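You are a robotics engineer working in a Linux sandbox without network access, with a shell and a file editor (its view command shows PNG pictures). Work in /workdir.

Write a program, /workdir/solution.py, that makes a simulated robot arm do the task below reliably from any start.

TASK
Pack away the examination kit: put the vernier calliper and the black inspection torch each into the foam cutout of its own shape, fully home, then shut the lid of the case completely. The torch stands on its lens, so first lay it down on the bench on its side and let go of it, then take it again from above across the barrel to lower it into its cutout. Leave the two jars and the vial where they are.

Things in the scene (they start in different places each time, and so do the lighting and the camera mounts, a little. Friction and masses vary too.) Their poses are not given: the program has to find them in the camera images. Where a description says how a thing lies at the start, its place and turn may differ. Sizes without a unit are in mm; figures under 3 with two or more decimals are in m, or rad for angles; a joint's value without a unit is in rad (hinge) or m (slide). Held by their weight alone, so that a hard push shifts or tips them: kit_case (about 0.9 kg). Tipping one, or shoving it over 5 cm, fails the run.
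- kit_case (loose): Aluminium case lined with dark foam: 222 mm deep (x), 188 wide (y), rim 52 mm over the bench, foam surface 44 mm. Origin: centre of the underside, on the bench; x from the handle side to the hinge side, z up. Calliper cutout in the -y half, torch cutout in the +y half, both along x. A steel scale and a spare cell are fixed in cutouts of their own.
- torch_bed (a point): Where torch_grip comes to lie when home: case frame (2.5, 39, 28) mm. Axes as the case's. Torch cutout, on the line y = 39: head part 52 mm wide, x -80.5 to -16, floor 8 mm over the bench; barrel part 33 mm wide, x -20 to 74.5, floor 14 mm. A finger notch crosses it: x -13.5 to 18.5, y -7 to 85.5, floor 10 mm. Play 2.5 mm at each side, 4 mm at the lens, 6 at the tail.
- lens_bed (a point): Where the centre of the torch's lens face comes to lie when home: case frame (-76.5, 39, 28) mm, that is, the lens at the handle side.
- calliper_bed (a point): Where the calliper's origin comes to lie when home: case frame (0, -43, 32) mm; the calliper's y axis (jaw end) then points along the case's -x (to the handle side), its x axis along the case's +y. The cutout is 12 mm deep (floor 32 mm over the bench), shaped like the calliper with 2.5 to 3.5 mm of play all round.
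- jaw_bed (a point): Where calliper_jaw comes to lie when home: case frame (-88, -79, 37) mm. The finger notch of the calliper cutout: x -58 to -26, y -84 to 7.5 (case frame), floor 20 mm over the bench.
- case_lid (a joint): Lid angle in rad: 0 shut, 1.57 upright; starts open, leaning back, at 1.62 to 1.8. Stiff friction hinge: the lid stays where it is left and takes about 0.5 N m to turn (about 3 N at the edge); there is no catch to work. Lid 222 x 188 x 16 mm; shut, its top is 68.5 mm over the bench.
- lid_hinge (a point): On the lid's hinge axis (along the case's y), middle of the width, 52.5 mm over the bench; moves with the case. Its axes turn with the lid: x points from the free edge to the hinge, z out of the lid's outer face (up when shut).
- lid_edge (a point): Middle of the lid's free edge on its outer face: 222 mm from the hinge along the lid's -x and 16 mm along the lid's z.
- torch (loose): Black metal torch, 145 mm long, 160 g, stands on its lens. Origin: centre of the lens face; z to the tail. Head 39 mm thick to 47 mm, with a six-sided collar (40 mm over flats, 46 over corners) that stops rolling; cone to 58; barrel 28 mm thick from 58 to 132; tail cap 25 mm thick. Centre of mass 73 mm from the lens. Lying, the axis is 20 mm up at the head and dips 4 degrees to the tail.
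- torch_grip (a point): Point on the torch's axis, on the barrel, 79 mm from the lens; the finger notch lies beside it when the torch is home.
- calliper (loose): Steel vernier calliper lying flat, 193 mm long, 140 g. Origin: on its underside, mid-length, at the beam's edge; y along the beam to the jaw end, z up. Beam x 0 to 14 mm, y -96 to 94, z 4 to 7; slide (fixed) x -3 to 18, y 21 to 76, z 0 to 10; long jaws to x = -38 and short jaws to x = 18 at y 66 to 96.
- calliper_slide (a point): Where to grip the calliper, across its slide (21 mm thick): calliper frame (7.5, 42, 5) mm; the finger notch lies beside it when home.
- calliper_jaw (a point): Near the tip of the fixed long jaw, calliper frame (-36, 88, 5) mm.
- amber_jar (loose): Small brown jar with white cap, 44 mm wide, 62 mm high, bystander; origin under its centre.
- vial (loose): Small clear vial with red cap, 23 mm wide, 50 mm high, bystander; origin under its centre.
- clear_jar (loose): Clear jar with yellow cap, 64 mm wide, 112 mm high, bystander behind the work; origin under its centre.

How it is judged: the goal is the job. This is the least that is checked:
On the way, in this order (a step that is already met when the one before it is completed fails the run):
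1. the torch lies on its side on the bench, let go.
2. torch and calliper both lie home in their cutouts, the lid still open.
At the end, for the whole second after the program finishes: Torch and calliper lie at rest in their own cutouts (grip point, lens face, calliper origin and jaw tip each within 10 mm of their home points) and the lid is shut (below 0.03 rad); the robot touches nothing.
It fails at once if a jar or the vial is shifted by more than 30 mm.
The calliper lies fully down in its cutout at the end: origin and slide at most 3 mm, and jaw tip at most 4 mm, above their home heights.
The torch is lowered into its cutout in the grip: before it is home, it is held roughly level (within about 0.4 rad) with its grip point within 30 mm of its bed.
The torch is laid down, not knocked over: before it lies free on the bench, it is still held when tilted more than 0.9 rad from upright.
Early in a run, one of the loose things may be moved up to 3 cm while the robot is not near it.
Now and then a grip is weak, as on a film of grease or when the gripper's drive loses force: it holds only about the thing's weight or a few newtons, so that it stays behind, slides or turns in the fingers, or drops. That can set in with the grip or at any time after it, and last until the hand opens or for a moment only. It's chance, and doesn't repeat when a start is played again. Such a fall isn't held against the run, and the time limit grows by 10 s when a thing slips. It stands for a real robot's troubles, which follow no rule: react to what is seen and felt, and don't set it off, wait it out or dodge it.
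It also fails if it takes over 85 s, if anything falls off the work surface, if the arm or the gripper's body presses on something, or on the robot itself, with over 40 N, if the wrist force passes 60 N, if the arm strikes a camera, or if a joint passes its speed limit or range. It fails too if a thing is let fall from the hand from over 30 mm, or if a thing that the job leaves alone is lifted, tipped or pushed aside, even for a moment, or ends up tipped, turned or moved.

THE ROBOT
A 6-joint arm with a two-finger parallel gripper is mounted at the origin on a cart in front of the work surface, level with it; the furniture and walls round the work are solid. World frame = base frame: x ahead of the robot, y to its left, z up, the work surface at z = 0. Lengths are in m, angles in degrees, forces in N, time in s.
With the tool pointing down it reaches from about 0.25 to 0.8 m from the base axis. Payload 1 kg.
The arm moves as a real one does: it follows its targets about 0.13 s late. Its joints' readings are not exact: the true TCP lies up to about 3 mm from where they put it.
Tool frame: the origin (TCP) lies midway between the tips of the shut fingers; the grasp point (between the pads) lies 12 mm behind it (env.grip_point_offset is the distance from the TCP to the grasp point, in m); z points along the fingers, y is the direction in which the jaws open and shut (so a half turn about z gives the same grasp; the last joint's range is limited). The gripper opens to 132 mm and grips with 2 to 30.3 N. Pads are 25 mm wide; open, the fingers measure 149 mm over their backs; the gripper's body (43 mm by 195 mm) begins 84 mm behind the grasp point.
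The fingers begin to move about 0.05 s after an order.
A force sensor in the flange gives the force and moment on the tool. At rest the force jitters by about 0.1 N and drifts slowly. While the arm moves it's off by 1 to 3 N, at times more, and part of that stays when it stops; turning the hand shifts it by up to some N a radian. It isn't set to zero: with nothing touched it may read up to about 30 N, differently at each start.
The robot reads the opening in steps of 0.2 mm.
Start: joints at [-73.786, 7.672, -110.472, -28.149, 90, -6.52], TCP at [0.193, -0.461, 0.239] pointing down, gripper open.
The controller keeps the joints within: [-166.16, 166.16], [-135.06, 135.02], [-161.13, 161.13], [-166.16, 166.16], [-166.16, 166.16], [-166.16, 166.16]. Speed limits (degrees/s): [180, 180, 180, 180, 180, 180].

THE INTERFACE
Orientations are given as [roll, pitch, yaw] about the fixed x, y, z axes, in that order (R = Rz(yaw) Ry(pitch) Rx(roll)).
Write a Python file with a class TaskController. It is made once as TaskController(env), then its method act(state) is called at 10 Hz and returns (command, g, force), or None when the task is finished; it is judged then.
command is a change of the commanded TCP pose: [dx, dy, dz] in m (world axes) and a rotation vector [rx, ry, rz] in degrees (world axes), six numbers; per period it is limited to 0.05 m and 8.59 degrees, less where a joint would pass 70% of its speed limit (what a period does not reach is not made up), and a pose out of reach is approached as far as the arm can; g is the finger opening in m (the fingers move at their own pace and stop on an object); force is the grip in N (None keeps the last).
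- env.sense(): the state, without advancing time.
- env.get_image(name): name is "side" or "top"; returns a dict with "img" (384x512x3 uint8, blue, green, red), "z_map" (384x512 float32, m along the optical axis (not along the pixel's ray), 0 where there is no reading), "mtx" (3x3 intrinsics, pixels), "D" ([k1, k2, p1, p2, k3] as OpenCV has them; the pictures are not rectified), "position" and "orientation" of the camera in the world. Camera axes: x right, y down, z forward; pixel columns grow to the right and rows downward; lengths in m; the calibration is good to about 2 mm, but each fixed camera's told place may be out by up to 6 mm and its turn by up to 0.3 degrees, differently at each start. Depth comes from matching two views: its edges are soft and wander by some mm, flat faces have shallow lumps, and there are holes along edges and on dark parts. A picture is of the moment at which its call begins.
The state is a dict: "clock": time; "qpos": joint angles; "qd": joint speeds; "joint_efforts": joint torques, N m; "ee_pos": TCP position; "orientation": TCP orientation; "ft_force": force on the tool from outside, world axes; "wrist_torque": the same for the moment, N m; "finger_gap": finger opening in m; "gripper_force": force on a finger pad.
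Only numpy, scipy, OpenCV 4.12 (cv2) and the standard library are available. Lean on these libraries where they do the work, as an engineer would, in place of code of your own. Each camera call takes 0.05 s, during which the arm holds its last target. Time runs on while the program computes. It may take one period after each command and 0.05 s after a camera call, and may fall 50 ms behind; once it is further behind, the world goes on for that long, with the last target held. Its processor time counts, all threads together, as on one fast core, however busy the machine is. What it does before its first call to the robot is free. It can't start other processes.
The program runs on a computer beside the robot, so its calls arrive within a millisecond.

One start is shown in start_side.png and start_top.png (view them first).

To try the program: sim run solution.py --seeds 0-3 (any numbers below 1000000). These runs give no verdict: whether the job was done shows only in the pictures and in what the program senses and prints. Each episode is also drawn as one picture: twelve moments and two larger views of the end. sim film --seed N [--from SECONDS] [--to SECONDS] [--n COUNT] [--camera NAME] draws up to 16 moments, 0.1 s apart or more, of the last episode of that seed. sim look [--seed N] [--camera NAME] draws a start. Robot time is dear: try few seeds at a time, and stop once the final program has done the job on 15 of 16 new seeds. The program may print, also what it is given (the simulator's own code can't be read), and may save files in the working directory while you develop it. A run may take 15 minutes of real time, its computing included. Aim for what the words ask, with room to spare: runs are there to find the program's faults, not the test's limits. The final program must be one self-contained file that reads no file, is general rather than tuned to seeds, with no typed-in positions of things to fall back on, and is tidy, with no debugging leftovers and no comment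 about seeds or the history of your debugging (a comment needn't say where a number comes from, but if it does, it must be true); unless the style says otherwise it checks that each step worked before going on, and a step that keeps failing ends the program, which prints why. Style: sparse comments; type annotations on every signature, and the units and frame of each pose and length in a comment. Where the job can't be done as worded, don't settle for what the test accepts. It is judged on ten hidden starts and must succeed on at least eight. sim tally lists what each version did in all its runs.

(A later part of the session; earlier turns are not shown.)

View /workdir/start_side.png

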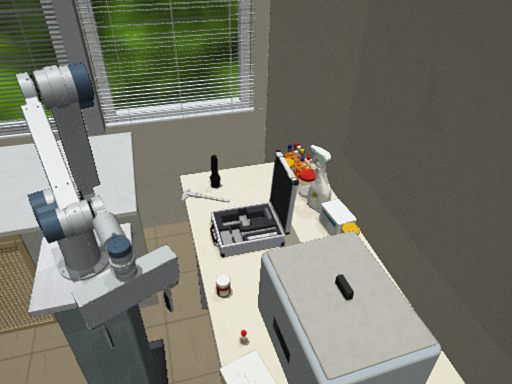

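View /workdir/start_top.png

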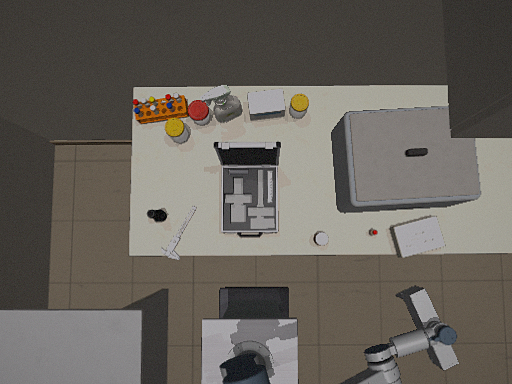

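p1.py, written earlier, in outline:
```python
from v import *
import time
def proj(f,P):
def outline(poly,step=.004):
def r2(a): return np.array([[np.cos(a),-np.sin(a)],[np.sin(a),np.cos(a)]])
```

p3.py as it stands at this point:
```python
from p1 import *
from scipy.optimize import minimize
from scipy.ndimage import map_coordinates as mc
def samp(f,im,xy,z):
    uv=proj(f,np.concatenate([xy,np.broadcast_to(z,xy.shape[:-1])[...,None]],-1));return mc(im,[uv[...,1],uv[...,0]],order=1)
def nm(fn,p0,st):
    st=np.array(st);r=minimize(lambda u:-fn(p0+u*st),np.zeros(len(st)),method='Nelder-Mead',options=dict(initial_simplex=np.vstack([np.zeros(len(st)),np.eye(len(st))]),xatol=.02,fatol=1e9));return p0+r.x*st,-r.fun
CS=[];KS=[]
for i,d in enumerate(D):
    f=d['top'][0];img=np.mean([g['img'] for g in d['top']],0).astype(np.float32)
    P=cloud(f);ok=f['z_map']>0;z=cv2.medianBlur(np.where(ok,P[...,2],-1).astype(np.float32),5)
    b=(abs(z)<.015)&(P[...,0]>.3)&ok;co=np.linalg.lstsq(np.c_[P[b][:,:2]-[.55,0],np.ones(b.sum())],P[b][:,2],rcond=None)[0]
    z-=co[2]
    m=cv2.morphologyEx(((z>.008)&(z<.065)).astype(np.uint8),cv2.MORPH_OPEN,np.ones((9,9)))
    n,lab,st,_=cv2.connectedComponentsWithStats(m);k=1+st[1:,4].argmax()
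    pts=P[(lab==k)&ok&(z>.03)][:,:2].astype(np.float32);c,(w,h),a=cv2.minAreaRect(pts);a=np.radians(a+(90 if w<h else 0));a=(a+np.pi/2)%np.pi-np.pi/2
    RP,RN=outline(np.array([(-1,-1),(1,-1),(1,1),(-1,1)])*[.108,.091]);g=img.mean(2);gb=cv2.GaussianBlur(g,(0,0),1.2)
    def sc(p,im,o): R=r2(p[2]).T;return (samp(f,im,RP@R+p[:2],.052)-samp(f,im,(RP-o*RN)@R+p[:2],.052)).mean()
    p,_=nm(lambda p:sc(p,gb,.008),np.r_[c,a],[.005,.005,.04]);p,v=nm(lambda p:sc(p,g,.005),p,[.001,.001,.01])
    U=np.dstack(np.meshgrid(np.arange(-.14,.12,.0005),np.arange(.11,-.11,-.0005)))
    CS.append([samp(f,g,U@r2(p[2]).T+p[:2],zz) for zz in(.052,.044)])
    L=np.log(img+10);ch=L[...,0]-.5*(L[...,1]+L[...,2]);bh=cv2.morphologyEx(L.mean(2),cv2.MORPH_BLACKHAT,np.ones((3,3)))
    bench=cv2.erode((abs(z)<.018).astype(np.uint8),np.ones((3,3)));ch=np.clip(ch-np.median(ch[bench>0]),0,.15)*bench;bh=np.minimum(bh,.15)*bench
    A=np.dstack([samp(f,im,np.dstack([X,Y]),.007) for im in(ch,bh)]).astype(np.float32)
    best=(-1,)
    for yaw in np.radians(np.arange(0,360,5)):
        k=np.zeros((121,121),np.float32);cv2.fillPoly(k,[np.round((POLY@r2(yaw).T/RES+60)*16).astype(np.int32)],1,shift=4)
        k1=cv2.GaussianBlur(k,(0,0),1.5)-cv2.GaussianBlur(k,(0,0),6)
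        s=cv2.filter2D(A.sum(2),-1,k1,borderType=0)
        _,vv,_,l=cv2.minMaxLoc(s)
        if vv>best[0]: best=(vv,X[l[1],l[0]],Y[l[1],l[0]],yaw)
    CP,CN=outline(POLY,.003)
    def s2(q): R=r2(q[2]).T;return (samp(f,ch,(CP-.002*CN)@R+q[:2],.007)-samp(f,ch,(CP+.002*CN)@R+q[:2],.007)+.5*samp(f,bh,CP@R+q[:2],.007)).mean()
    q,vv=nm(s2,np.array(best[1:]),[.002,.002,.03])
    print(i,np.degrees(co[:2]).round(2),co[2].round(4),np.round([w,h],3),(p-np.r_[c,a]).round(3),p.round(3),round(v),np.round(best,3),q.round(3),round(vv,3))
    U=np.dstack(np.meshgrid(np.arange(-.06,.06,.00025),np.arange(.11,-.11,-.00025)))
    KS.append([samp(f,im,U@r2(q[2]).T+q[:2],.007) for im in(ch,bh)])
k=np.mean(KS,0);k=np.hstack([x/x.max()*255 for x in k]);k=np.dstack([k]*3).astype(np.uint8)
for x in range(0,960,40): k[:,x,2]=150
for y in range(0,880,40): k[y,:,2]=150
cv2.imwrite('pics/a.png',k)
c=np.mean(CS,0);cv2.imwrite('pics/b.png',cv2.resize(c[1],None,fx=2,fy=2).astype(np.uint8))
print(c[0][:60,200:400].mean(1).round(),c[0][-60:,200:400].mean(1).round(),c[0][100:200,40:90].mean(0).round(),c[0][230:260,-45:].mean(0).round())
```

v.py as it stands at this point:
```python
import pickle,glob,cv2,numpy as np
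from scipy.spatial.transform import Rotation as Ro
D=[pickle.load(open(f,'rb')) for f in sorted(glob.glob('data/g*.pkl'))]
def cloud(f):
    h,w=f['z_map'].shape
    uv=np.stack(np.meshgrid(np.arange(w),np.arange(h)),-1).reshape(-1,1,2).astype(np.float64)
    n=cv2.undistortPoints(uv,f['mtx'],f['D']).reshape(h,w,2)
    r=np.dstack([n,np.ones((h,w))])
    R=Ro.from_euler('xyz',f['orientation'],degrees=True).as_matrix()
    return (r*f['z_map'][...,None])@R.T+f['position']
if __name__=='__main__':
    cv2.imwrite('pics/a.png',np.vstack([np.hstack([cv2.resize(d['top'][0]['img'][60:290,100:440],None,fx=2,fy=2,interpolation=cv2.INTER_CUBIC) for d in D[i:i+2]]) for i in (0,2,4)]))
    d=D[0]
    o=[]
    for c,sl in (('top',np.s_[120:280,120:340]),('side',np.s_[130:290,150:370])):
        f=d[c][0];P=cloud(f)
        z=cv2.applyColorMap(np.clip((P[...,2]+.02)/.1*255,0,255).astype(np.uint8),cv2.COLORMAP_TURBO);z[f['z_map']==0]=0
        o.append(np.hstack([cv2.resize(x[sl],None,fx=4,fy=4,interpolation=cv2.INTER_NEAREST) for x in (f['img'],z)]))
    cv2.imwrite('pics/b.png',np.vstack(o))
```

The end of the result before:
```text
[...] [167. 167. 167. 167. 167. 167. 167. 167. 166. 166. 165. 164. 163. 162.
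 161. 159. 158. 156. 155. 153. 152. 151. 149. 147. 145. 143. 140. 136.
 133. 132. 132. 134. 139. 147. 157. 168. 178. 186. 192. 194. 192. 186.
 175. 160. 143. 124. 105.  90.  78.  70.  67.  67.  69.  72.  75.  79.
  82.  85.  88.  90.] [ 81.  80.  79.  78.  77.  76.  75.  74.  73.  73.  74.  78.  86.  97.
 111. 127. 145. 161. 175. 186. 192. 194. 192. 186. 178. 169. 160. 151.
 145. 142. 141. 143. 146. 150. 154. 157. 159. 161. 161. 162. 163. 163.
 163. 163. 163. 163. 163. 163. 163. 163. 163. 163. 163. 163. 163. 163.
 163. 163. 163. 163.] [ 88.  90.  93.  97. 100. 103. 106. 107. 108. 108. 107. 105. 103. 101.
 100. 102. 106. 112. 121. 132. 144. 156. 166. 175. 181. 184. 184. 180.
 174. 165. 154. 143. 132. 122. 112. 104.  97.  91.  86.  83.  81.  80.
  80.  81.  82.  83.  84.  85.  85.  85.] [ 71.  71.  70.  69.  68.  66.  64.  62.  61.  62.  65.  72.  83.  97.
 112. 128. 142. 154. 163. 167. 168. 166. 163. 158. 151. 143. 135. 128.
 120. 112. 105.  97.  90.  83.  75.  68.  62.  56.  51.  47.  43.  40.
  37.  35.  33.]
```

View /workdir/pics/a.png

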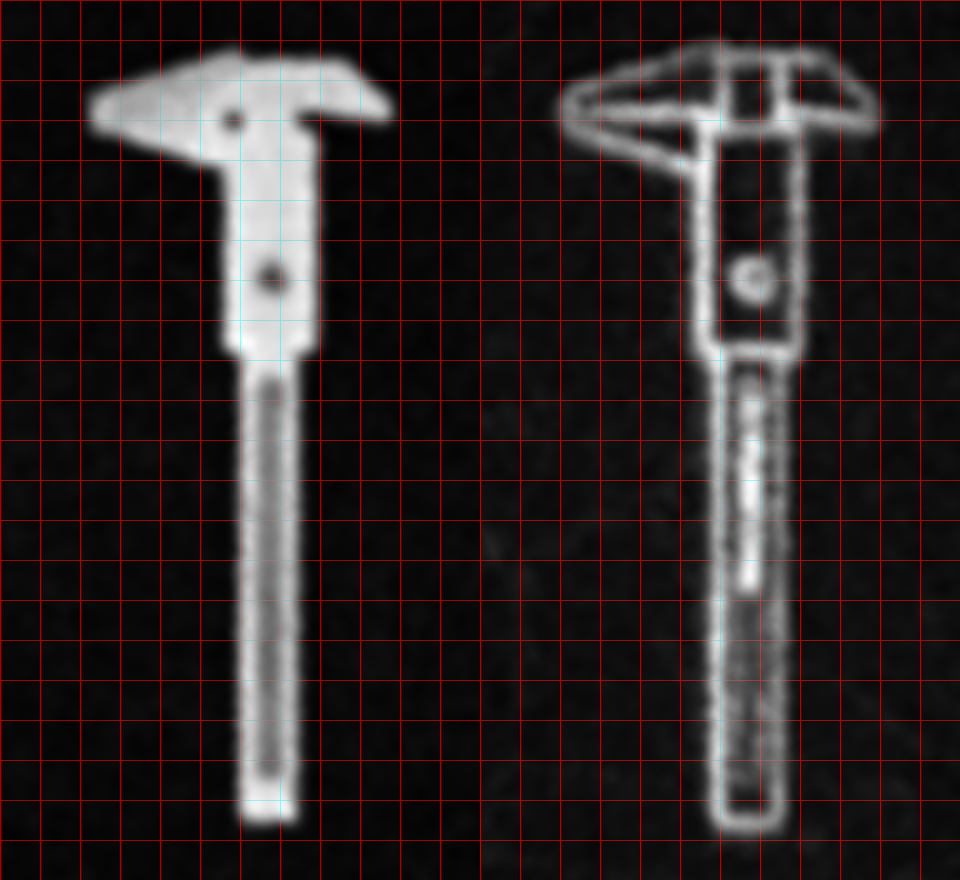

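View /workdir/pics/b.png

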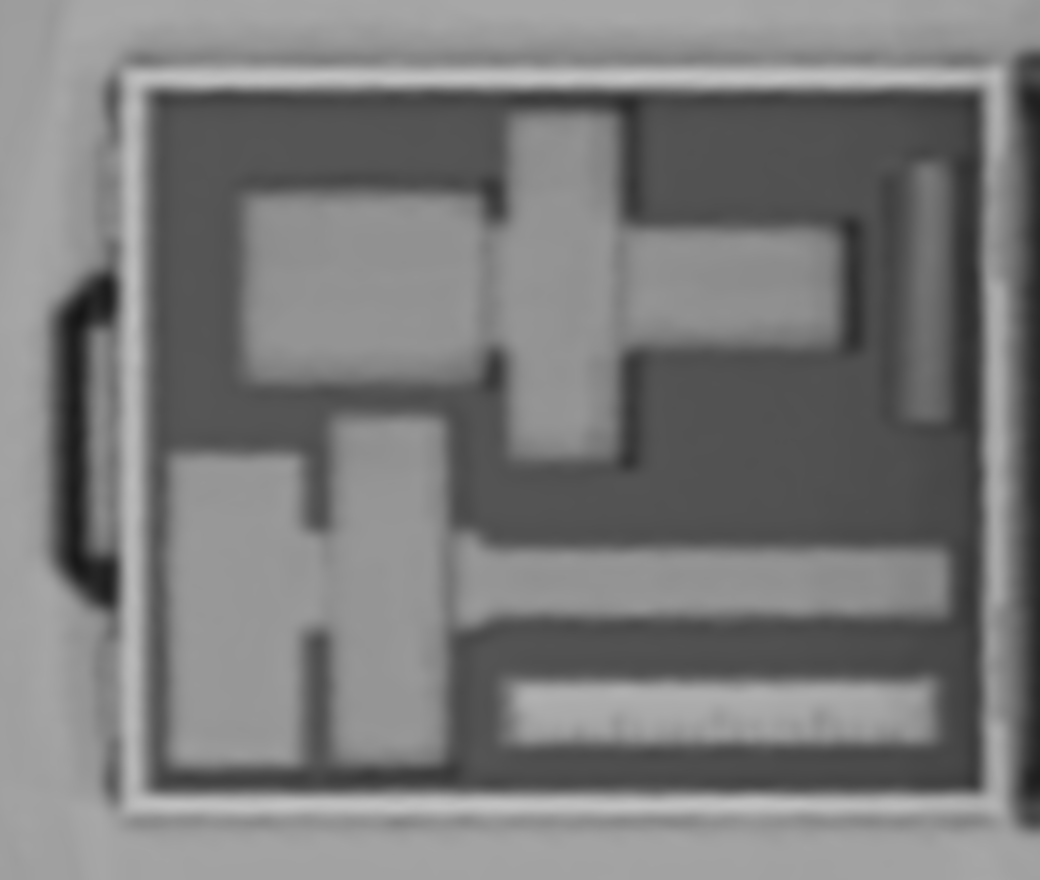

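```bash
cd /workdir; cat > p4.py <<'E'
from p1 import *
log,shots=pickle.load(open('data/explore.pkl','rb'))
T=[]
for i in (0,1,6):
    st,f,_=shots[i];R=Ro.from_euler('xyz',st['orientation'],degrees=True).as_matrix()
    P=cloud(f);Pt=(P-st['ee_pos'])@R;m=(np.hypot(Pt[...,0],Pt[...,1])<.014)&(Pt[...,2]<-.2)&(Pt[...,2]>-.35)
    b=(abs(Pt[...,0])<.012)&(abs(abs(Pt[...,1])-.07)<.015)&(Pt[...,2]<-.1)&(Pt[...,2]>-.22)
    print(np.median(Pt[m][:,2]),np.median(Pt[b][:,2]))
    row=[]
    for h in (np.median(Pt[m][:,2]),np.median(Pt[b][:,2])):
        u,v=np.meshgrid(np.arange(-.12,.12,.0003),np.arange(-.06,.06,.0003))
        o=cv2.remap(f['img'],proj(f,np.dstack([v,u,u*0+h])@R.T+st['ee_pos']),None,cv2.INTER_CUBIC);o[200]=255;o[:,400]=255;row.append(o)
    T.append(np.hstack(row))
cv2.imwrite('pics/a.png',np.vstack(T))
E
python3 p4.py
```

View /workdir/pics/a.png

```text
-0.25490240763028466 -0.17486110242828
-0.2534292743212204 -0.17667387086272854
-0.2544126729875757 -0.1754248917333005
```

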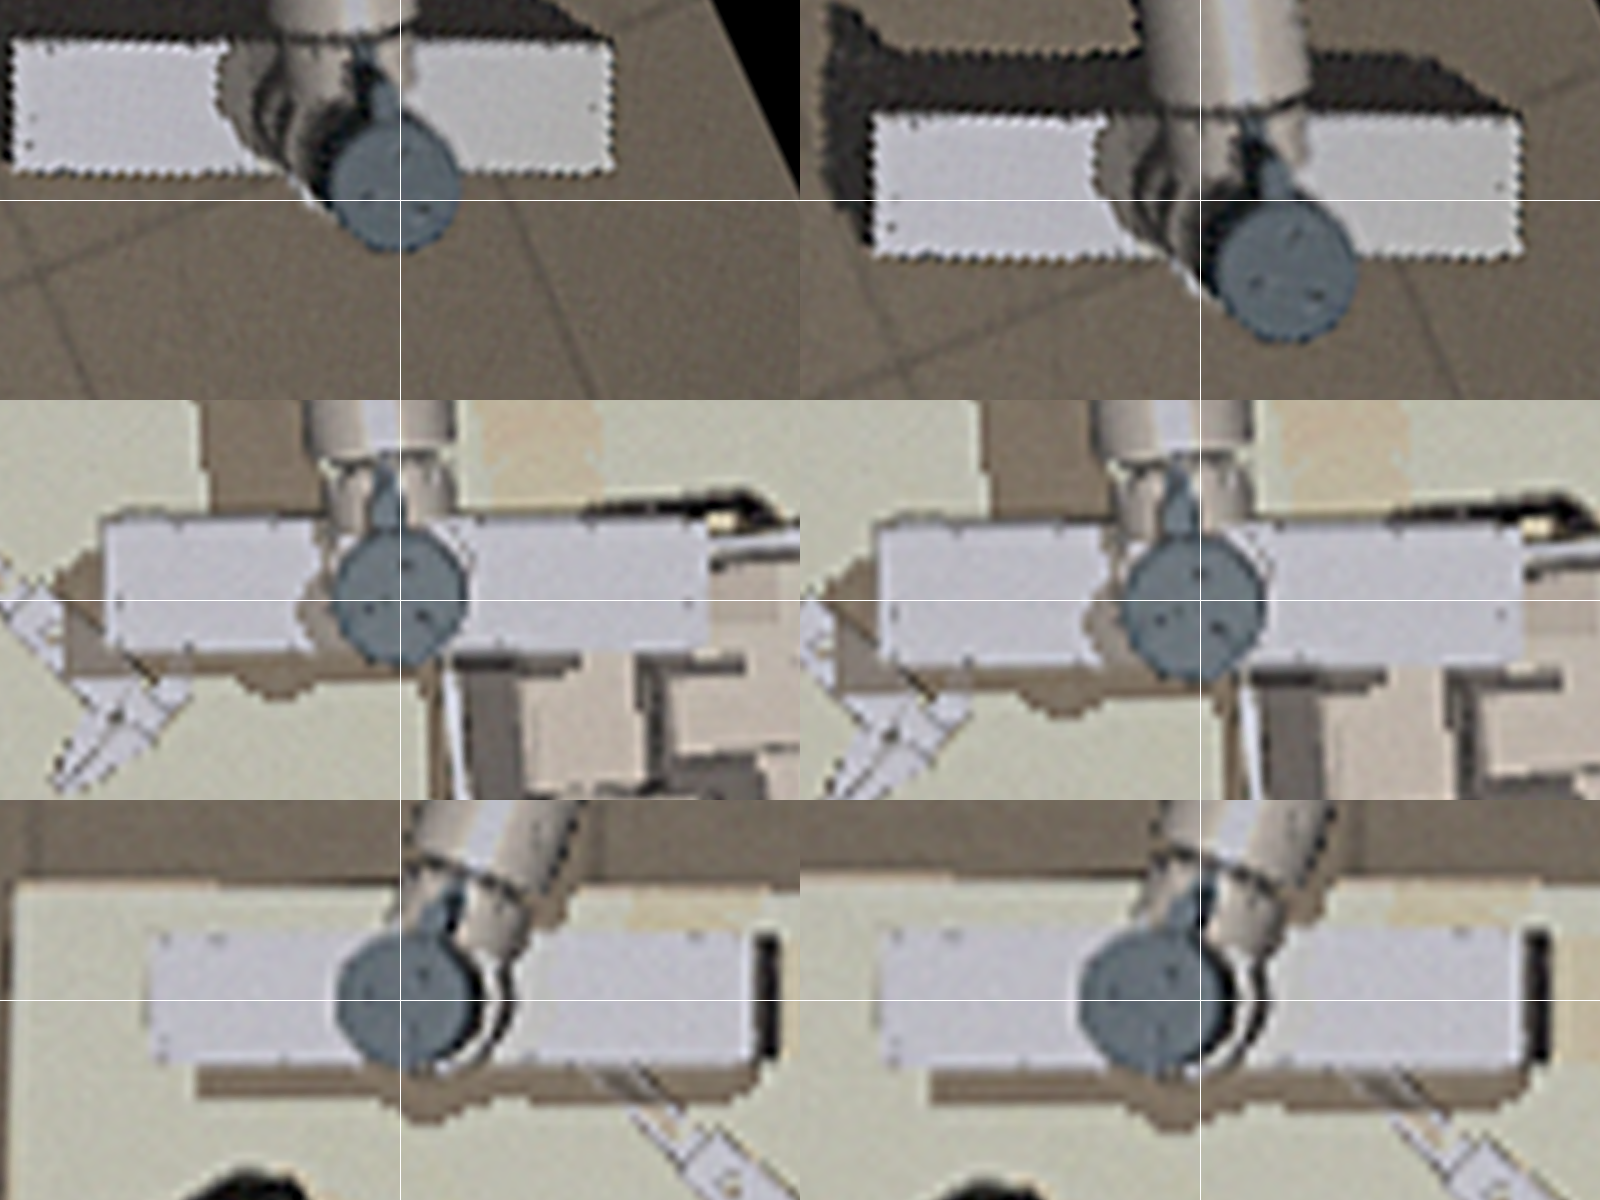

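```bash
cd /workdir; cat > solution.py <<'E'
"""Packs the torch and the calliper into the case and shuts its lid.

Lengths are in m, angles in rad, forces in N, in the world frame unless a comment names another.
A hand pose is [x, y, z, yaw, tilt] of the TCP: yaw is the heading of the tool's x axis, tilt leans
the fingers from straight down towards that heading. A flat pose is [x, y, yaw] of a thing's frame.
"""
from __future__ import annotations

from dataclasses import dataclass
from typing import Any, Callable, Generator, Iterator

import cv2
import numpy as np
from scipy import ndimage, optimize
from scipy.spatial.transform import Rotation

cv2.setNumThreads(1)
Array = np.ndarray
Steps = Generator[Array, None, Any]  # yields one command per period
MM, DEG, PERIOD = 1e-3, np.pi / 180, 0.1

# Arm links, m (fitted to joint and TCP readings), and the joint range used here, rad.
SHOULDER, UPPER_ARM, FOREARM, WRIST, TOOL, SIDE_OFFSET = 0.25078, 0.36287, 0.33133, 0.15616, 0.2156, 0.05676
Q_LOW = np.array([-150, -60, -148, -152, 25, -162]) * DEG
Q_HIGH = np.array([150, 100, -22, 45, 155, 162]) * DEG
# Seen from above, m: the wrist's round cap and the top of the gripper's body, behind the TCP.
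CAP_BACK, CAP_RADIUS, BODY_BACK = 0.253, 0.020, 0.174
BODY_HALF = np.array([21.5, 97.5]) * MM  # tool x, y
PAD_HALF, FINGER_THICK, BODY_START = 12.5 * MM, 8.5 * MM, 95.5 * MM
VIEW_X, VIEW_Z = 0.305, 0.15  # TCP drawn back so that the top camera sees the whole bench
GRIP, SOFT_GRIP = 30.0, 6.0

# Case frame, m.
CASE_HALF, RIM_HALF = np.array([111, 94]) * MM, np.array([107.5, 90.5]) * MM
RIM_Z, FOAM_Z, HINGE_Z, SHUT_Z, HANDLE_X = 0.052, 0.044, 0.0525, 0.0685, -0.128
LID_LENGTH, LID_THICK = 0.222, 0.016
TORCH_BED, SLIDE_BED = np.array([2.5, 39, 28]) * MM, np.array([-42, -35.5, 32]) * MM

# A thing's frame has its origin at its grip point and x towards its tail; m.
TORCH_GRIP, TORCH_LENGTH, STANDING_GRIP = 0.079, 0.145, 0.086  # from the lens
TORCH_PROFILE = np.array([(0, 20), (47, 20), (58, 14), (132, 14), (133, 12.5), (145, 12.5)]) * MM  # from the lens, radius
TORCH_DIP, TORCH_AXIS_Z = 4 * DEG, 0.0173  # lying on the bench, at the grip point
CALLIPER = np.array([(138, -7.5), (138, 6.5), (21, 6.5), (21, 11), (-34, 11), (-39, 9), (-37, 29.5), (-41, 30.5),
                     (-53, 18.5), (-53, -5.5), (-55, -10.5), (-44, -45.5), (-36, -45.5), (-26, -11), (21, -11),
                     (21, -7.5)])[::-1] * MM
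CALLIPER_SEAMS = np.array([[(-40, -43), (-40, -12)], [(-39, 10), (-39, 28)], [(21, -7), (21, 7)]]) * MM

# Height map: corner and cell size in m, cells along x and y.
MAP_CORNER, CELL, MAP_SHAPE = np.array([0.2, -0.6]), 0.004, (200, 300)
LEVEL, FAR = 0.008, 0.04  # step between distance slices; distance beyond which nothing matters
MIN_CLEARANCE = 0.007


class Retry(Exception):
    """A step went wrong; the hand is empty and the scene has to be looked at again."""


class NoPlan(Exception):
    """No clear way was found to do a step."""


# ---------------------------------------------------------------- geometry

def wrap(angle: Array | float) -> Array | float:
    return (angle + np.pi) % (2 * np.pi) - np.pi


def turn(points: Array, yaw: Array | float) -> Array:
    c, s = np.cos(yaw), np.sin(yaw)
    return np.stack([c * points[..., 0] - s * points[..., 1], s * points[..., 0] + c * points[..., 1]], -1)


def to_world(flat: Array, points: Array) -> Array:
    return turn(points, flat[..., 2]) + flat[..., :2]


def to_local(flat: Array, points: Array) -> Array:
    return turn(points[..., :2] - flat[:2], -flat[2])


def at_height(xy: Array, z: Array | float) -> Array:
    return np.concatenate([xy, np.broadcast_to(z, xy.shape[:-1])[..., None]], -1)


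def rectangle(half: Array) -> Array:
    return np.array([(-1, -1), (1, -1), (1, 1), (-1, 1)]) * half


def outline(polygon: Array, step: float) -> tuple[Array, Array]:
    """Evenly spaced points on a polygon and their outward normals."""
    points, normals = [], []
    sense = np.sign(cv2.contourArea(polygon.astype(np.float32), True))
    for a, b in zip(polygon, np.roll(polygon, -1, 0)):
        length = np.linalg.norm(b - a)
        count = max(1, round(length / step))
        points.append(a + np.outer((np.arange(count) + 0.5) / count, b - a))
        normals.append(np.tile(turn((b - a) / length, -sense * np.pi / 2), (count, 1)))
    return np.vstack(points), np.vstack(normals)


def disc(size: int) -> Array:
    return cv2.getStructuringElement(cv2.MORPH_ELLIPSE, (size, size))


def fill(canvas: Array, polygon: Array, value: float = 1) -> Array:
    return cv2.fillPoly(canvas, [np.round(polygon * 16).astype(np.int32)], value, shift=4)


def maximise(score: Callable[[Array], float], start: Array, steps: tuple[float, ...]) -> tuple[Array, float]:
    scale, n = np.array(steps), len(steps)
    options = {"initial_simplex": np.vstack([np.zeros(n), np.eye(n)]), "xatol": 0.04, "fatol": np.inf}
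    best = optimize.minimize(lambda u: -score(start + u * scale), np.zeros(n), method="Nelder-Mead", options=options)
    return start + best.x * scale, -best.fun


def torch_rings(lens: Array, axis: Array) -> Array:
    """Circles round the torch at each station of its profile, in the frame of lens and axis."""
    u = np.cross(axis, [0.3, 0.8, 0.5])
    u /= np.linalg.norm(u)
    angles = np.linspace(0, 2 * np.pi, 16, endpoint=False)
    circle = np.outer(np.cos(angles), u) + np.outer(np.sin(angles), np.cross(axis, u))
    return np.array([lens + along * axis + radius * circle for along, radius in TORCH_PROFILE])


# ---------------------------------------------------------------- the arm

def hand_rotation(poses: Array) -> Rotation:
    angles = np.stack([np.full_like(poses[..., 3], np.pi), -poses[..., 4], poses[..., 3]], -1)
    return Rotation.from_euler("xyz", angles)


def hand_pose(point: Array, yaw: float, tilt: float = 0.0, behind: float = 0.0) -> Array:
    """The hand pose that has `point` on the tool axis, `behind` the TCP, with the last joint within half a turn."""
    bearing = np.arctan2(point[1], point[0])
    pose = np.array([*point, bearing + wrap(yaw - bearing), tilt])
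    pose[:3] += hand_rotation(pose).apply([0, 0, behind])
    return pose


def raised(poses: Array, z: float) -> Array:
    poses = poses.copy()
    poses[..., 2] = np.maximum(poses[..., 2], z)
    return poses


def joints(poses: Array) -> Array:
    """Joint angles for N hand poses, elbow up; the last joint follows yaw without wrapping."""
    rotation = hand_rotation(poses)
    wrist = poses[:, :3] - rotation.apply([0, 0, TOOL])
    reach = np.sqrt(np.maximum(wrist[:, 0] ** 2 + wrist[:, 1] ** 2 - SIDE_OFFSET ** 2, 1e-6))
    q1 = np.arctan2(wrist[:, 1], wrist[:, 0]) - np.arctan2(SIDE_OFFSET, reach)
    local = Rotation.from_euler("z", -q1[:, None]) * rotation * Rotation.from_euler("x", np.pi)
    pitch, lean, spin = local.as_euler("YXZ").T
    r, h = reach - WRIST * np.cos(pitch), wrist[:, 2] + WRIST * np.sin(pitch) - SHOULDER
    bend = np.arccos(np.clip((r * r + h * h - UPPER_ARM ** 2 - FOREARM ** 2) / (2 * UPPER_ARM * FOREARM), -1, 1))
    q2 = np.arctan2(r, h) - np.arctan2(FOREARM * np.sin(bend), UPPER_ARM + FOREARM * np.cos(bend))
    q6 = q1 - poses[:, 3] + wrap(-spin - q1 + poses[:, 3])
    return np.stack([q1, q2, -bend, pitch + np.pi / 2 - q2 - bend, lean + np.pi / 2, q6], -1)


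def reachable(poses: Array) -> Array:
    q = joints(poses)
    return ((q > Q_LOW) & (q < Q_HIGH)).all(1)


def arm_spheres(poses: Array) -> tuple[Array, Array]:
    """Centres and radii of spheres that cover wrist and forearm."""
    q = joints(poses)
    slopes = np.cumsum([q[:, 1], -q[:, 2], q[:, 3]], 0).T
    # Run along upper arm, forearm and wrist link; offset from the arm's plane; radius.
    table = np.array([(UPPER_ARM, FOREARM, run, SIDE_OFFSET, 0.032) for run in np.linspace(0, WRIST, 5)]
                     + [(UPPER_ARM, FOREARM, 0, -0.04, 0.045)]
                     + [(UPPER_ARM, FOREARM * part, 0, 0, 0.045) for part in (1, 0.8, 0.6)])
    r, z = np.sin(slopes) @ table[:, :3].T, np.cos(slopes) @ table[:, :3].T + SHOULDER
    xy = turn(np.stack([r, np.broadcast_to(table[:, 3], r.shape)], -1), q[:, :1])
    return at_height(xy, z), table[:, 4]


def hand_points(gap: float) -> Array:
    """Points on the fingers and the gripper's body, tool frame."""
    body = np.vstack([outline(rectangle(BODY_HALF), 0.022)[0], rectangle(BODY_HALF)])
    fingers = rectangle(np.array([PAD_HALF, gap / 2 + FINGER_THICK]))
    return np.vstack([at_height(body, -z) for z in (BODY_START, BODY_BACK)]
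                     + [at_height(fingers, -z) for z in (0, 0.03, 0.06)])


def carried(poses: Array, points: Array) -> Array:
    """Tool-frame points in the world, for each of N hand poses."""
    return poses[:, None, :3] + points @ hand_rotation(poses).as_matrix().transpose(0, 2, 1)


def in_hand(pose: Array, points: Array) -> Array:
    return hand_rotation(pose).apply(points.reshape(-1, 3) - pose[:3], inverse=True)


def trajectory(corners: list[Array], speed: float = 0.4) -> Array:
    """One hand pose per period along straight legs, within the speed limits and with rounded corners."""
    poses, times = [corners[0]], [0.0]
    for a, b in zip(corners, corners[1:]):
        leg = np.linspace(a, b, 9)
        move = np.abs(b - a)
        if move.max() < 1e-6:
            continue
        least = max(np.linalg.norm(move[:3]) / speed, np.hypot(*move[3:]) / (78 * DEG), 0.25) / 8
        spans = np.maximum(np.abs(np.diff(joints(leg), axis=0)).max(1) / (100 * DEG), least)
        times += list(times[-1] + np.cumsum(spans))
        poses += list(leg[1:])
    ticks = np.arange(0, times[-1] + 4 * PERIOD, PERIOD) - PERIOD
    path = np.stack([np.interp(ticks, times, column) for column in np.transpose(poses)], -1)
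    return np.vstack([ndimage.convolve1d(path, [0.2, 0.3, 0.3, 0.2], axis=0, mode="nearest")[1:-1], corners[-1]])


# ---------------------------------------------------------------- perception

class View:
    """Averaged frames of one camera; `shift` corrects its told position."""

    def __init__(self, frames: list[dict], shift: Array) -> None:
        self.frames = frames
        self.image = np.mean([f["img"] for f in frames], 0, dtype=np.float32)
        self.grey = self.image.mean(2)
        self.matrix, self.distortion = np.asarray(frames[0]["mtx"]), np.asarray(frames[0]["D"])
        self.rotation = Rotation.from_euler("xyz", frames[0]["orientation"], degrees=True).as_matrix()
        self.position = frames[0]["position"] + np.r_[shift, 0]

    def project(self, points: Array) -> Array:
        local = (points - self.position) @ self.rotation
        x, y = local[..., 0] / local[..., 2], local[..., 1] / local[..., 2]
        k1, k2, p1, p2, k3 = self.distortion
        r2 = x * x + y * y
        gain = 1 + r2 * (k1 + r2 * (k2 + r2 * k3)) + 2 * (p1 * y + p2 * x)
        return np.stack([x * gain + p2 * r2, y * gain + p1 * r2], -1) * self.matrix.diagonal()[:2] + self.matrix[:2, 2]

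    def sample(self, image: Array, xy: Array, z: float) -> Array:
        pixels = self.project(at_height(xy, z)).astype(np.float32)
        values = cv2.remap(image, pixels.reshape(-1, pixels.shape[-2], 2), None, cv2.INTER_LINEAR)
        return values.reshape(xy.shape[:-1] + image.shape[2:])

    def rays(self, pixels: Array) -> Array:
        flat = cv2.undistortPoints(pixels.reshape(-1, 1, 2).astype(np.float32), self.matrix, self.distortion)
        return at_height(flat.reshape(pixels.shape), 1.0) @ self.rotation.T

    def on_plane(self, pixels: Array, z: float) -> Array:
        rays = self.rays(pixels)
        return self.position[:2] + rays[..., :2] * (z - self.position[2]) / rays[..., 2:]

    def cloud(self) -> Array:
        """The world point at each pixel, NaN where there is no depth."""
        depths = np.array([f["z_map"] for f in self.frames])
        depth = cv2.medianBlur((depths.sum(0) / np.maximum((depths > 0).sum(0), 1)).astype(np.float32), 5)
        pixels = np.dstack(np.meshgrid(np.arange(depth.shape[1]), np.arange(depth.shape[0])))
        return self.position + self.rays(pixels) * np.where(depth > 0, depth, np.nan)[..., None]

    def cover(self, *solids: Array) -> Array:
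        """Mask of the pixels covered by convex solids, each given by its corners."""
        mask = np.zeros(self.grey.shape, np.uint8)
        for solid in solids:
            fill(mask, cv2.convexHull(self.project(solid.reshape(-1, 3)).astype(np.float32))[:, 0])
        return mask


@dataclass
class Thing:
    flat: Array  # of its grip point
    base: float = 0.0  # height of what it lies on
    standing: bool = False
    home: bool = False


def torch_solid(torch: Thing) -> Array:
    if torch.standing:
        return torch_rings(np.r_[torch.flat[:2], torch.base], np.array([0.0, 0.0, 1.0]))
    axis = np.r_[turn(np.array([np.cos(TORCH_DIP), 0]), torch.flat[2]), -np.sin(TORCH_DIP)]
    return torch_rings(np.r_[torch.flat[:2], torch.base + TORCH_AXIS_Z] - TORCH_GRIP * axis, axis)


def torch_cover(view: View, torch: Thing) -> Array:
    rings = torch_solid(torch)
    return view.cover(*(rings[i:i + 2] for i in range(len(rings) - 1)))


def calliper_solid(calliper: Thing) -> Array:
    edge = to_world(calliper.flat, outline(CALLIPER, 0.015)[0])
    return np.array([at_height(edge, calliper.base + z) for z in (0, 0.01)])


def lid_point(angle: Array | float, along: Array | float, out: Array | float) -> tuple[Array, Array]:
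    """Case-frame x and z of a point `along` the lid from the hinge and `out` from its inner face."""
    c, s = np.cos(angle), np.sin(angle)
    return CASE_HALF[0] - along * c + out * s, HINGE_Z + along * s + out * c


def fit_torch(view: View, torch: Thing, hidden: Array | None = None) -> Thing:
    """Moves the torch's silhouette onto the dark-to-light edges in the picture."""
    z, fine = torch.base + TORCH_AXIS_Z, 0.5 * MM
    rings = to_local(torch.flat, view.on_plane(view.project(torch_solid(torch)), z)) / fine + 250
    canvas = np.zeros((500, 500), np.uint8)
    for i in range(len(rings) - 1):
        fill(canvas, cv2.convexHull(rings[i:i + 2].reshape(-1, 2).astype(np.float32))[:, 0])
    contour = cv2.findContours(canvas, cv2.RETR_EXTERNAL, cv2.CHAIN_APPROX_NONE)[0][0]
    edge, normal = outline((cv2.approxPolyDP(contour, 1.5, True)[:, 0] - 250) * fine, 3 * MM)
    if hidden is not None:
        seen = view.sample(hidden, to_world(torch.flat, edge), z) == 0
        edge, normal = edge[seen], normal[seen]
    level = np.log(view.grey + 25)
    free = 2 if torch.standing else 3
    flat = torch.flat.copy()
    for width in (5 * MM, 2 * MM):
        def contrast(p: Array) -> float:
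            pair = to_world(np.r_[p, flat[free:]], np.array([edge + width * normal, edge - width * normal]))
            outside, inside = view.sample(level, pair, z)
            return float(np.mean(outside - inside))
        flat[:free] = maximise(contrast, flat[:free], (width, width, 10 * width)[:free])[0]
    return Thing(flat, torch.base, torch.standing)


def calliper_kernels() -> list[tuple[float, Array, Array]]:
    """For each heading, the matched filters for the calliper's area and its outline, on the height map's cells."""
    kernels = []
    for yaw in np.arange(0, 360, 5) * DEG:
        area = fill(np.zeros((89, 89), np.float32), turn(CALLIPER, yaw)[:, ::-1] / CELL + 44)
        surround = cv2.GaussianBlur(area, (0, 0), 3)
        kernels.append((yaw, cv2.GaussianBlur(area, (0, 0), 0.7) - surround,
                        cv2.GaussianBlur(area, (0, 0), 1.2) - cv2.GaussianBlur(area, (0, 0), 4)))
    return kernels


def cells(xy: Array) -> tuple[Array, Array]:
    index = np.clip(np.round((xy - MAP_CORNER) / CELL), 0, np.array(MAP_SHAPE) - 1).astype(int)
    return index[..., 0], index[..., 1]


MAP_XY = MAP_CORNER + np.dstack(np.indices(MAP_SHAPE)) * CELL
CALLIPER_KERNELS = calliper_kernels()


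class Scene:
    """What the top camera shows while the arm is drawn back."""

    def __init__(self, view: View, case: Array | None = None) -> None:
        self.view = view
        self.cloud = view.cloud()
        self.z = self.cloud[..., 2]
        self._find_bench()
        self.case = self._find_case() if case is None else case
        self.lid = self._find_lid()
        self.lid_corners = self._lid_points(2)
        box = to_world(self.case, np.vstack([rectangle(CASE_HALF), [(HANDLE_X, -0.045), (HANDLE_X, 0.045)]]))
        self.case_cover = view.cover(np.array([at_height(box, 0.0), at_height(box, RIM_Z)]), self.lid_corners)
        self.foam_cover = view.cover(at_height(to_world(self.case, rectangle(RIM_HALF - 5 * MM)), FOAM_Z))
        self.torch = self._find_torch()
        self.calliper: Thing | None = None

    def _find_bench(self) -> None:
        level = (np.abs(self.z) < 0.018) & (self.cloud[..., 0] > VIEW_X - 0.03)
        labels, _ = ndimage.label(cv2.morphologyEx(level.astype(np.uint8), cv2.MORPH_OPEN, disc(3)))
        sizes = np.bincount(labels.ravel())[1:]
        self.bare = np.isin(labels, 1 + np.flatnonzero(sizes > 0.15 * sizes.max()))
        self.z -= np.median(self.z[self.bare])
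        hull = cv2.convexHull(self.cloud[self.bare][:, :2].astype(np.float32))[:, 0]
        self.bench_cover = self.view.cover(at_height(hull, 0.0))
        self.front = float(np.percentile(self.cloud[self.bare][:, 0], 0.5))
        bench = fill(np.zeros(MAP_SHAPE, np.uint8), (hull - MAP_CORNER)[:, ::-1] / CELL)
        self.edge_distance = cv2.distanceTransform(bench, cv2.DIST_L2, 3) * CELL

    def _find_case(self) -> Array:
        low = ((self.z > 0.008) & (self.z < 0.066)).astype(np.uint8) & self.bench_cover
        low = cv2.morphologyEx(cv2.morphologyEx(low, cv2.MORPH_CLOSE, disc(3)), cv2.MORPH_OPEN, disc(15))
        labels, _ = ndimage.label(low)
        if not labels.any():
            raise NoPlan("the open case is not in view")
        top = self.cloud[(labels == 1 + np.bincount(labels.ravel())[1:].argmax()) & (self.z > 0.028)]
        centre, size, angle = cv2.minAreaRect(top[:, :2].astype(np.float32))
        rim, normal = outline(rectangle(RIM_HALF), 3 * MM)

        def fit(image: Array, width: float, start: Array, steps: tuple[float, ...]) -> tuple[Array, float]:
            def contrast(flat: Array) -> float:
                metal, foam = self.view.sample(image, to_world(flat, np.array([rim, rim - width * normal])), RIM_Z)
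                return float(np.mean(metal - foam))
            return maximise(contrast, start, steps)

        def tall_behind(flat: Array) -> int:
            local = to_local(flat, self.cloud[(self.z > 0.1) & (self.z < 0.3)])
            return int((np.abs(local - [CASE_HALF[0] + 0.02, 0]) < [0.04, 0.08]).all(1).sum())

        start = max((np.r_[centre, (angle + quarter) * DEG] for quarter in (0, 90, 180, 270)), key=tall_behind)
        blurred = cv2.GaussianBlur(self.view.grey, (0, 0), 1.2)
        nudges = [np.r_[turn(np.array([dx, 0]), start[2]), 0] for dx in (-0.012, 0, 0.012)]
        rough = max((fit(blurred, 8 * MM, start + n, (0.005, 0.005, 0.04)) for n in nudges), key=lambda f: f[1])[0]
        flat = fit(self.view.grey, 5 * MM, rough, (MM, MM, 0.01))[0]
        return np.r_[flat[:2], wrap(flat[2])]

    def _find_lid(self) -> float:
        points = self.cloud[self.z > RIM_Z + 0.008]
        local = to_local(self.case, points)
        x, z = local[:, 0] - CASE_HALF[0], points[:, 2] - HINGE_Z
        radius = np.hypot(x, z)
        on_lid = (np.abs(local[:, 1]) < 0.07) & (radius > 0.12) & (radius < LID_LENGTH - 0.01)
        angles = np.arctan2(z, -x)[on_lid]
        angles = angles[angles < 2.0]
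        if len(angles) < 30:
            return 0.0
        angle = float(np.median(angles))
        return angle if angle > 1.4 else angle - LID_THICK / float(np.median(radius[on_lid]))

    def _lid_points(self, count: int) -> Array:
        along, across, out = np.meshgrid(np.linspace(0, LID_LENGTH, count), np.linspace(-1, 1, count), [0, LID_THICK])
        x, z = lid_point(self.lid, along, out)
        return at_height(to_world(self.case, np.stack([x, across * CASE_HALF[1]], -1)), z).reshape(-1, 3)

    def bed(self, point: Array) -> Array:
        """Flat pose of a thing whose grip point lies at a case-frame point."""
        return np.r_[to_world(self.case, point[:2]), self.case[2]]

    def _find_torch(self) -> Thing | None:
        view = self.view
        grey = cv2.medianBlur(view.grey, 3)
        black = np.percentile(grey[self.case_cover > 0], 5)
        self.dark_limit = black + 0.24 * (np.median(grey[self.bare]) - black)
        allowed = cv2.dilate(self.bench_cover, disc(25)) & (1 - self.case_cover) & ~(self.z > 0.17)
        torch = self._torch_in((grey < self.dark_limit) & allowed, 0.0)
        if torch is not None:
            return torch
        foam = np.percentile(grey[self.foam_cover > 0], 40)
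        dark = (grey < black + 0.55 * (foam - black)) & cv2.dilate(self.case_cover, disc(25))
        dark &= 1 - cv2.dilate(view.cover(self.lid_corners), disc(3))
        home = Thing(self.bed(TORCH_BED), TORCH_BED[2] - TORCH_AXIS_Z)
        if dark[cv2.erode(torch_cover(view, home), disc(3)) > 0].mean() > 0.6:
            torch = fit_torch(view, home)
            off = np.abs(np.r_[to_local(home.flat, torch.flat), wrap(torch.flat[2] - home.flat[2])])
            torch.home = bool((off < [0.008, 0.005, 0.08]).all())
            if torch.home:
                return torch
        return self._torch_in(dark, FOAM_Z - 0.004)

    def _torch_in(self, dark: Array, base: float) -> Thing | None:
        """The standing or lying torch whose silhouette best matches one of the dark blobs."""
        blobs = cv2.morphologyEx(dark.astype(np.uint8), cv2.MORPH_OPEN, disc(5))
        count, labels, stats, centres = cv2.connectedComponentsWithStats(blobs)
        best, best_overlap = None, 0.62
        for i in range(1, count):
            blob = labels == i
            heights = self.z[cv2.dilate(blob.astype(np.uint8), disc(3)) > 0]
            if not 80 < stats[i, cv2.CC_STAT_AREA] < 900 or (heights > 0.008).sum() < 0.2 * len(heights):
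                continue
            points = self.view.on_plane(np.argwhere(blob)[:, ::-1], base + TORCH_AXIS_Z)
            along = np.linalg.svd(points - points.mean(0), full_matrices=False)[2][0]
            span = np.ptp(points @ along)
            if span < 0.105 and np.nanmax(heights) > base + 0.06:
                guesses = [Thing(np.r_[self.view.on_plane(centres[i], base + 0.055), 0], base, standing=True)]
            else:
                guesses = [Thing(np.r_[points.mean(0) + 0.014 * d, np.arctan2(d[1], d[0])], base) for d in (along, -along)]
            for guess in guesses:
                torch = fit_torch(self.view, guess)
                cover = torch_cover(self.view, torch) > 0
                overlap = (cover & blob).sum() / (cover | blob).sum()
                if overlap > best_overlap:
                    best, best_overlap = torch, overlap
        return best

    def find_calliper(self) -> None:
        """Steel is bluer than the bench and has a thin dark outline, which remains when the colours wash out."""
        view = self.view
        level = np.log(view.image + 10)
        blue = level[..., 0] - level[..., 1:].mean(2)
        blue = np.clip(blue - np.median(blue[self.bare]), 0, 0.15)
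        lines = np.minimum(cv2.morphologyEx(level.mean(2), cv2.MORPH_BLACKHAT, np.ones((3, 3))), 0.15)
        taken = cv2.morphologyEx((self.z > 0.022).astype(np.uint8), cv2.MORPH_OPEN, disc(3))
        taken = cv2.dilate(taken, disc(7)) | cv2.dilate(self.case_cover, disc(3))
        if self.torch is not None:
            taken |= cv2.dilate(torch_cover(view, self.torch), disc(3))
        free = (1 - taken).astype(np.float32)
        blue, lines = blue * free * (view.grey > self.dark_limit), lines * free
        inner = cv2.erode(self.bench_cover, disc(3))
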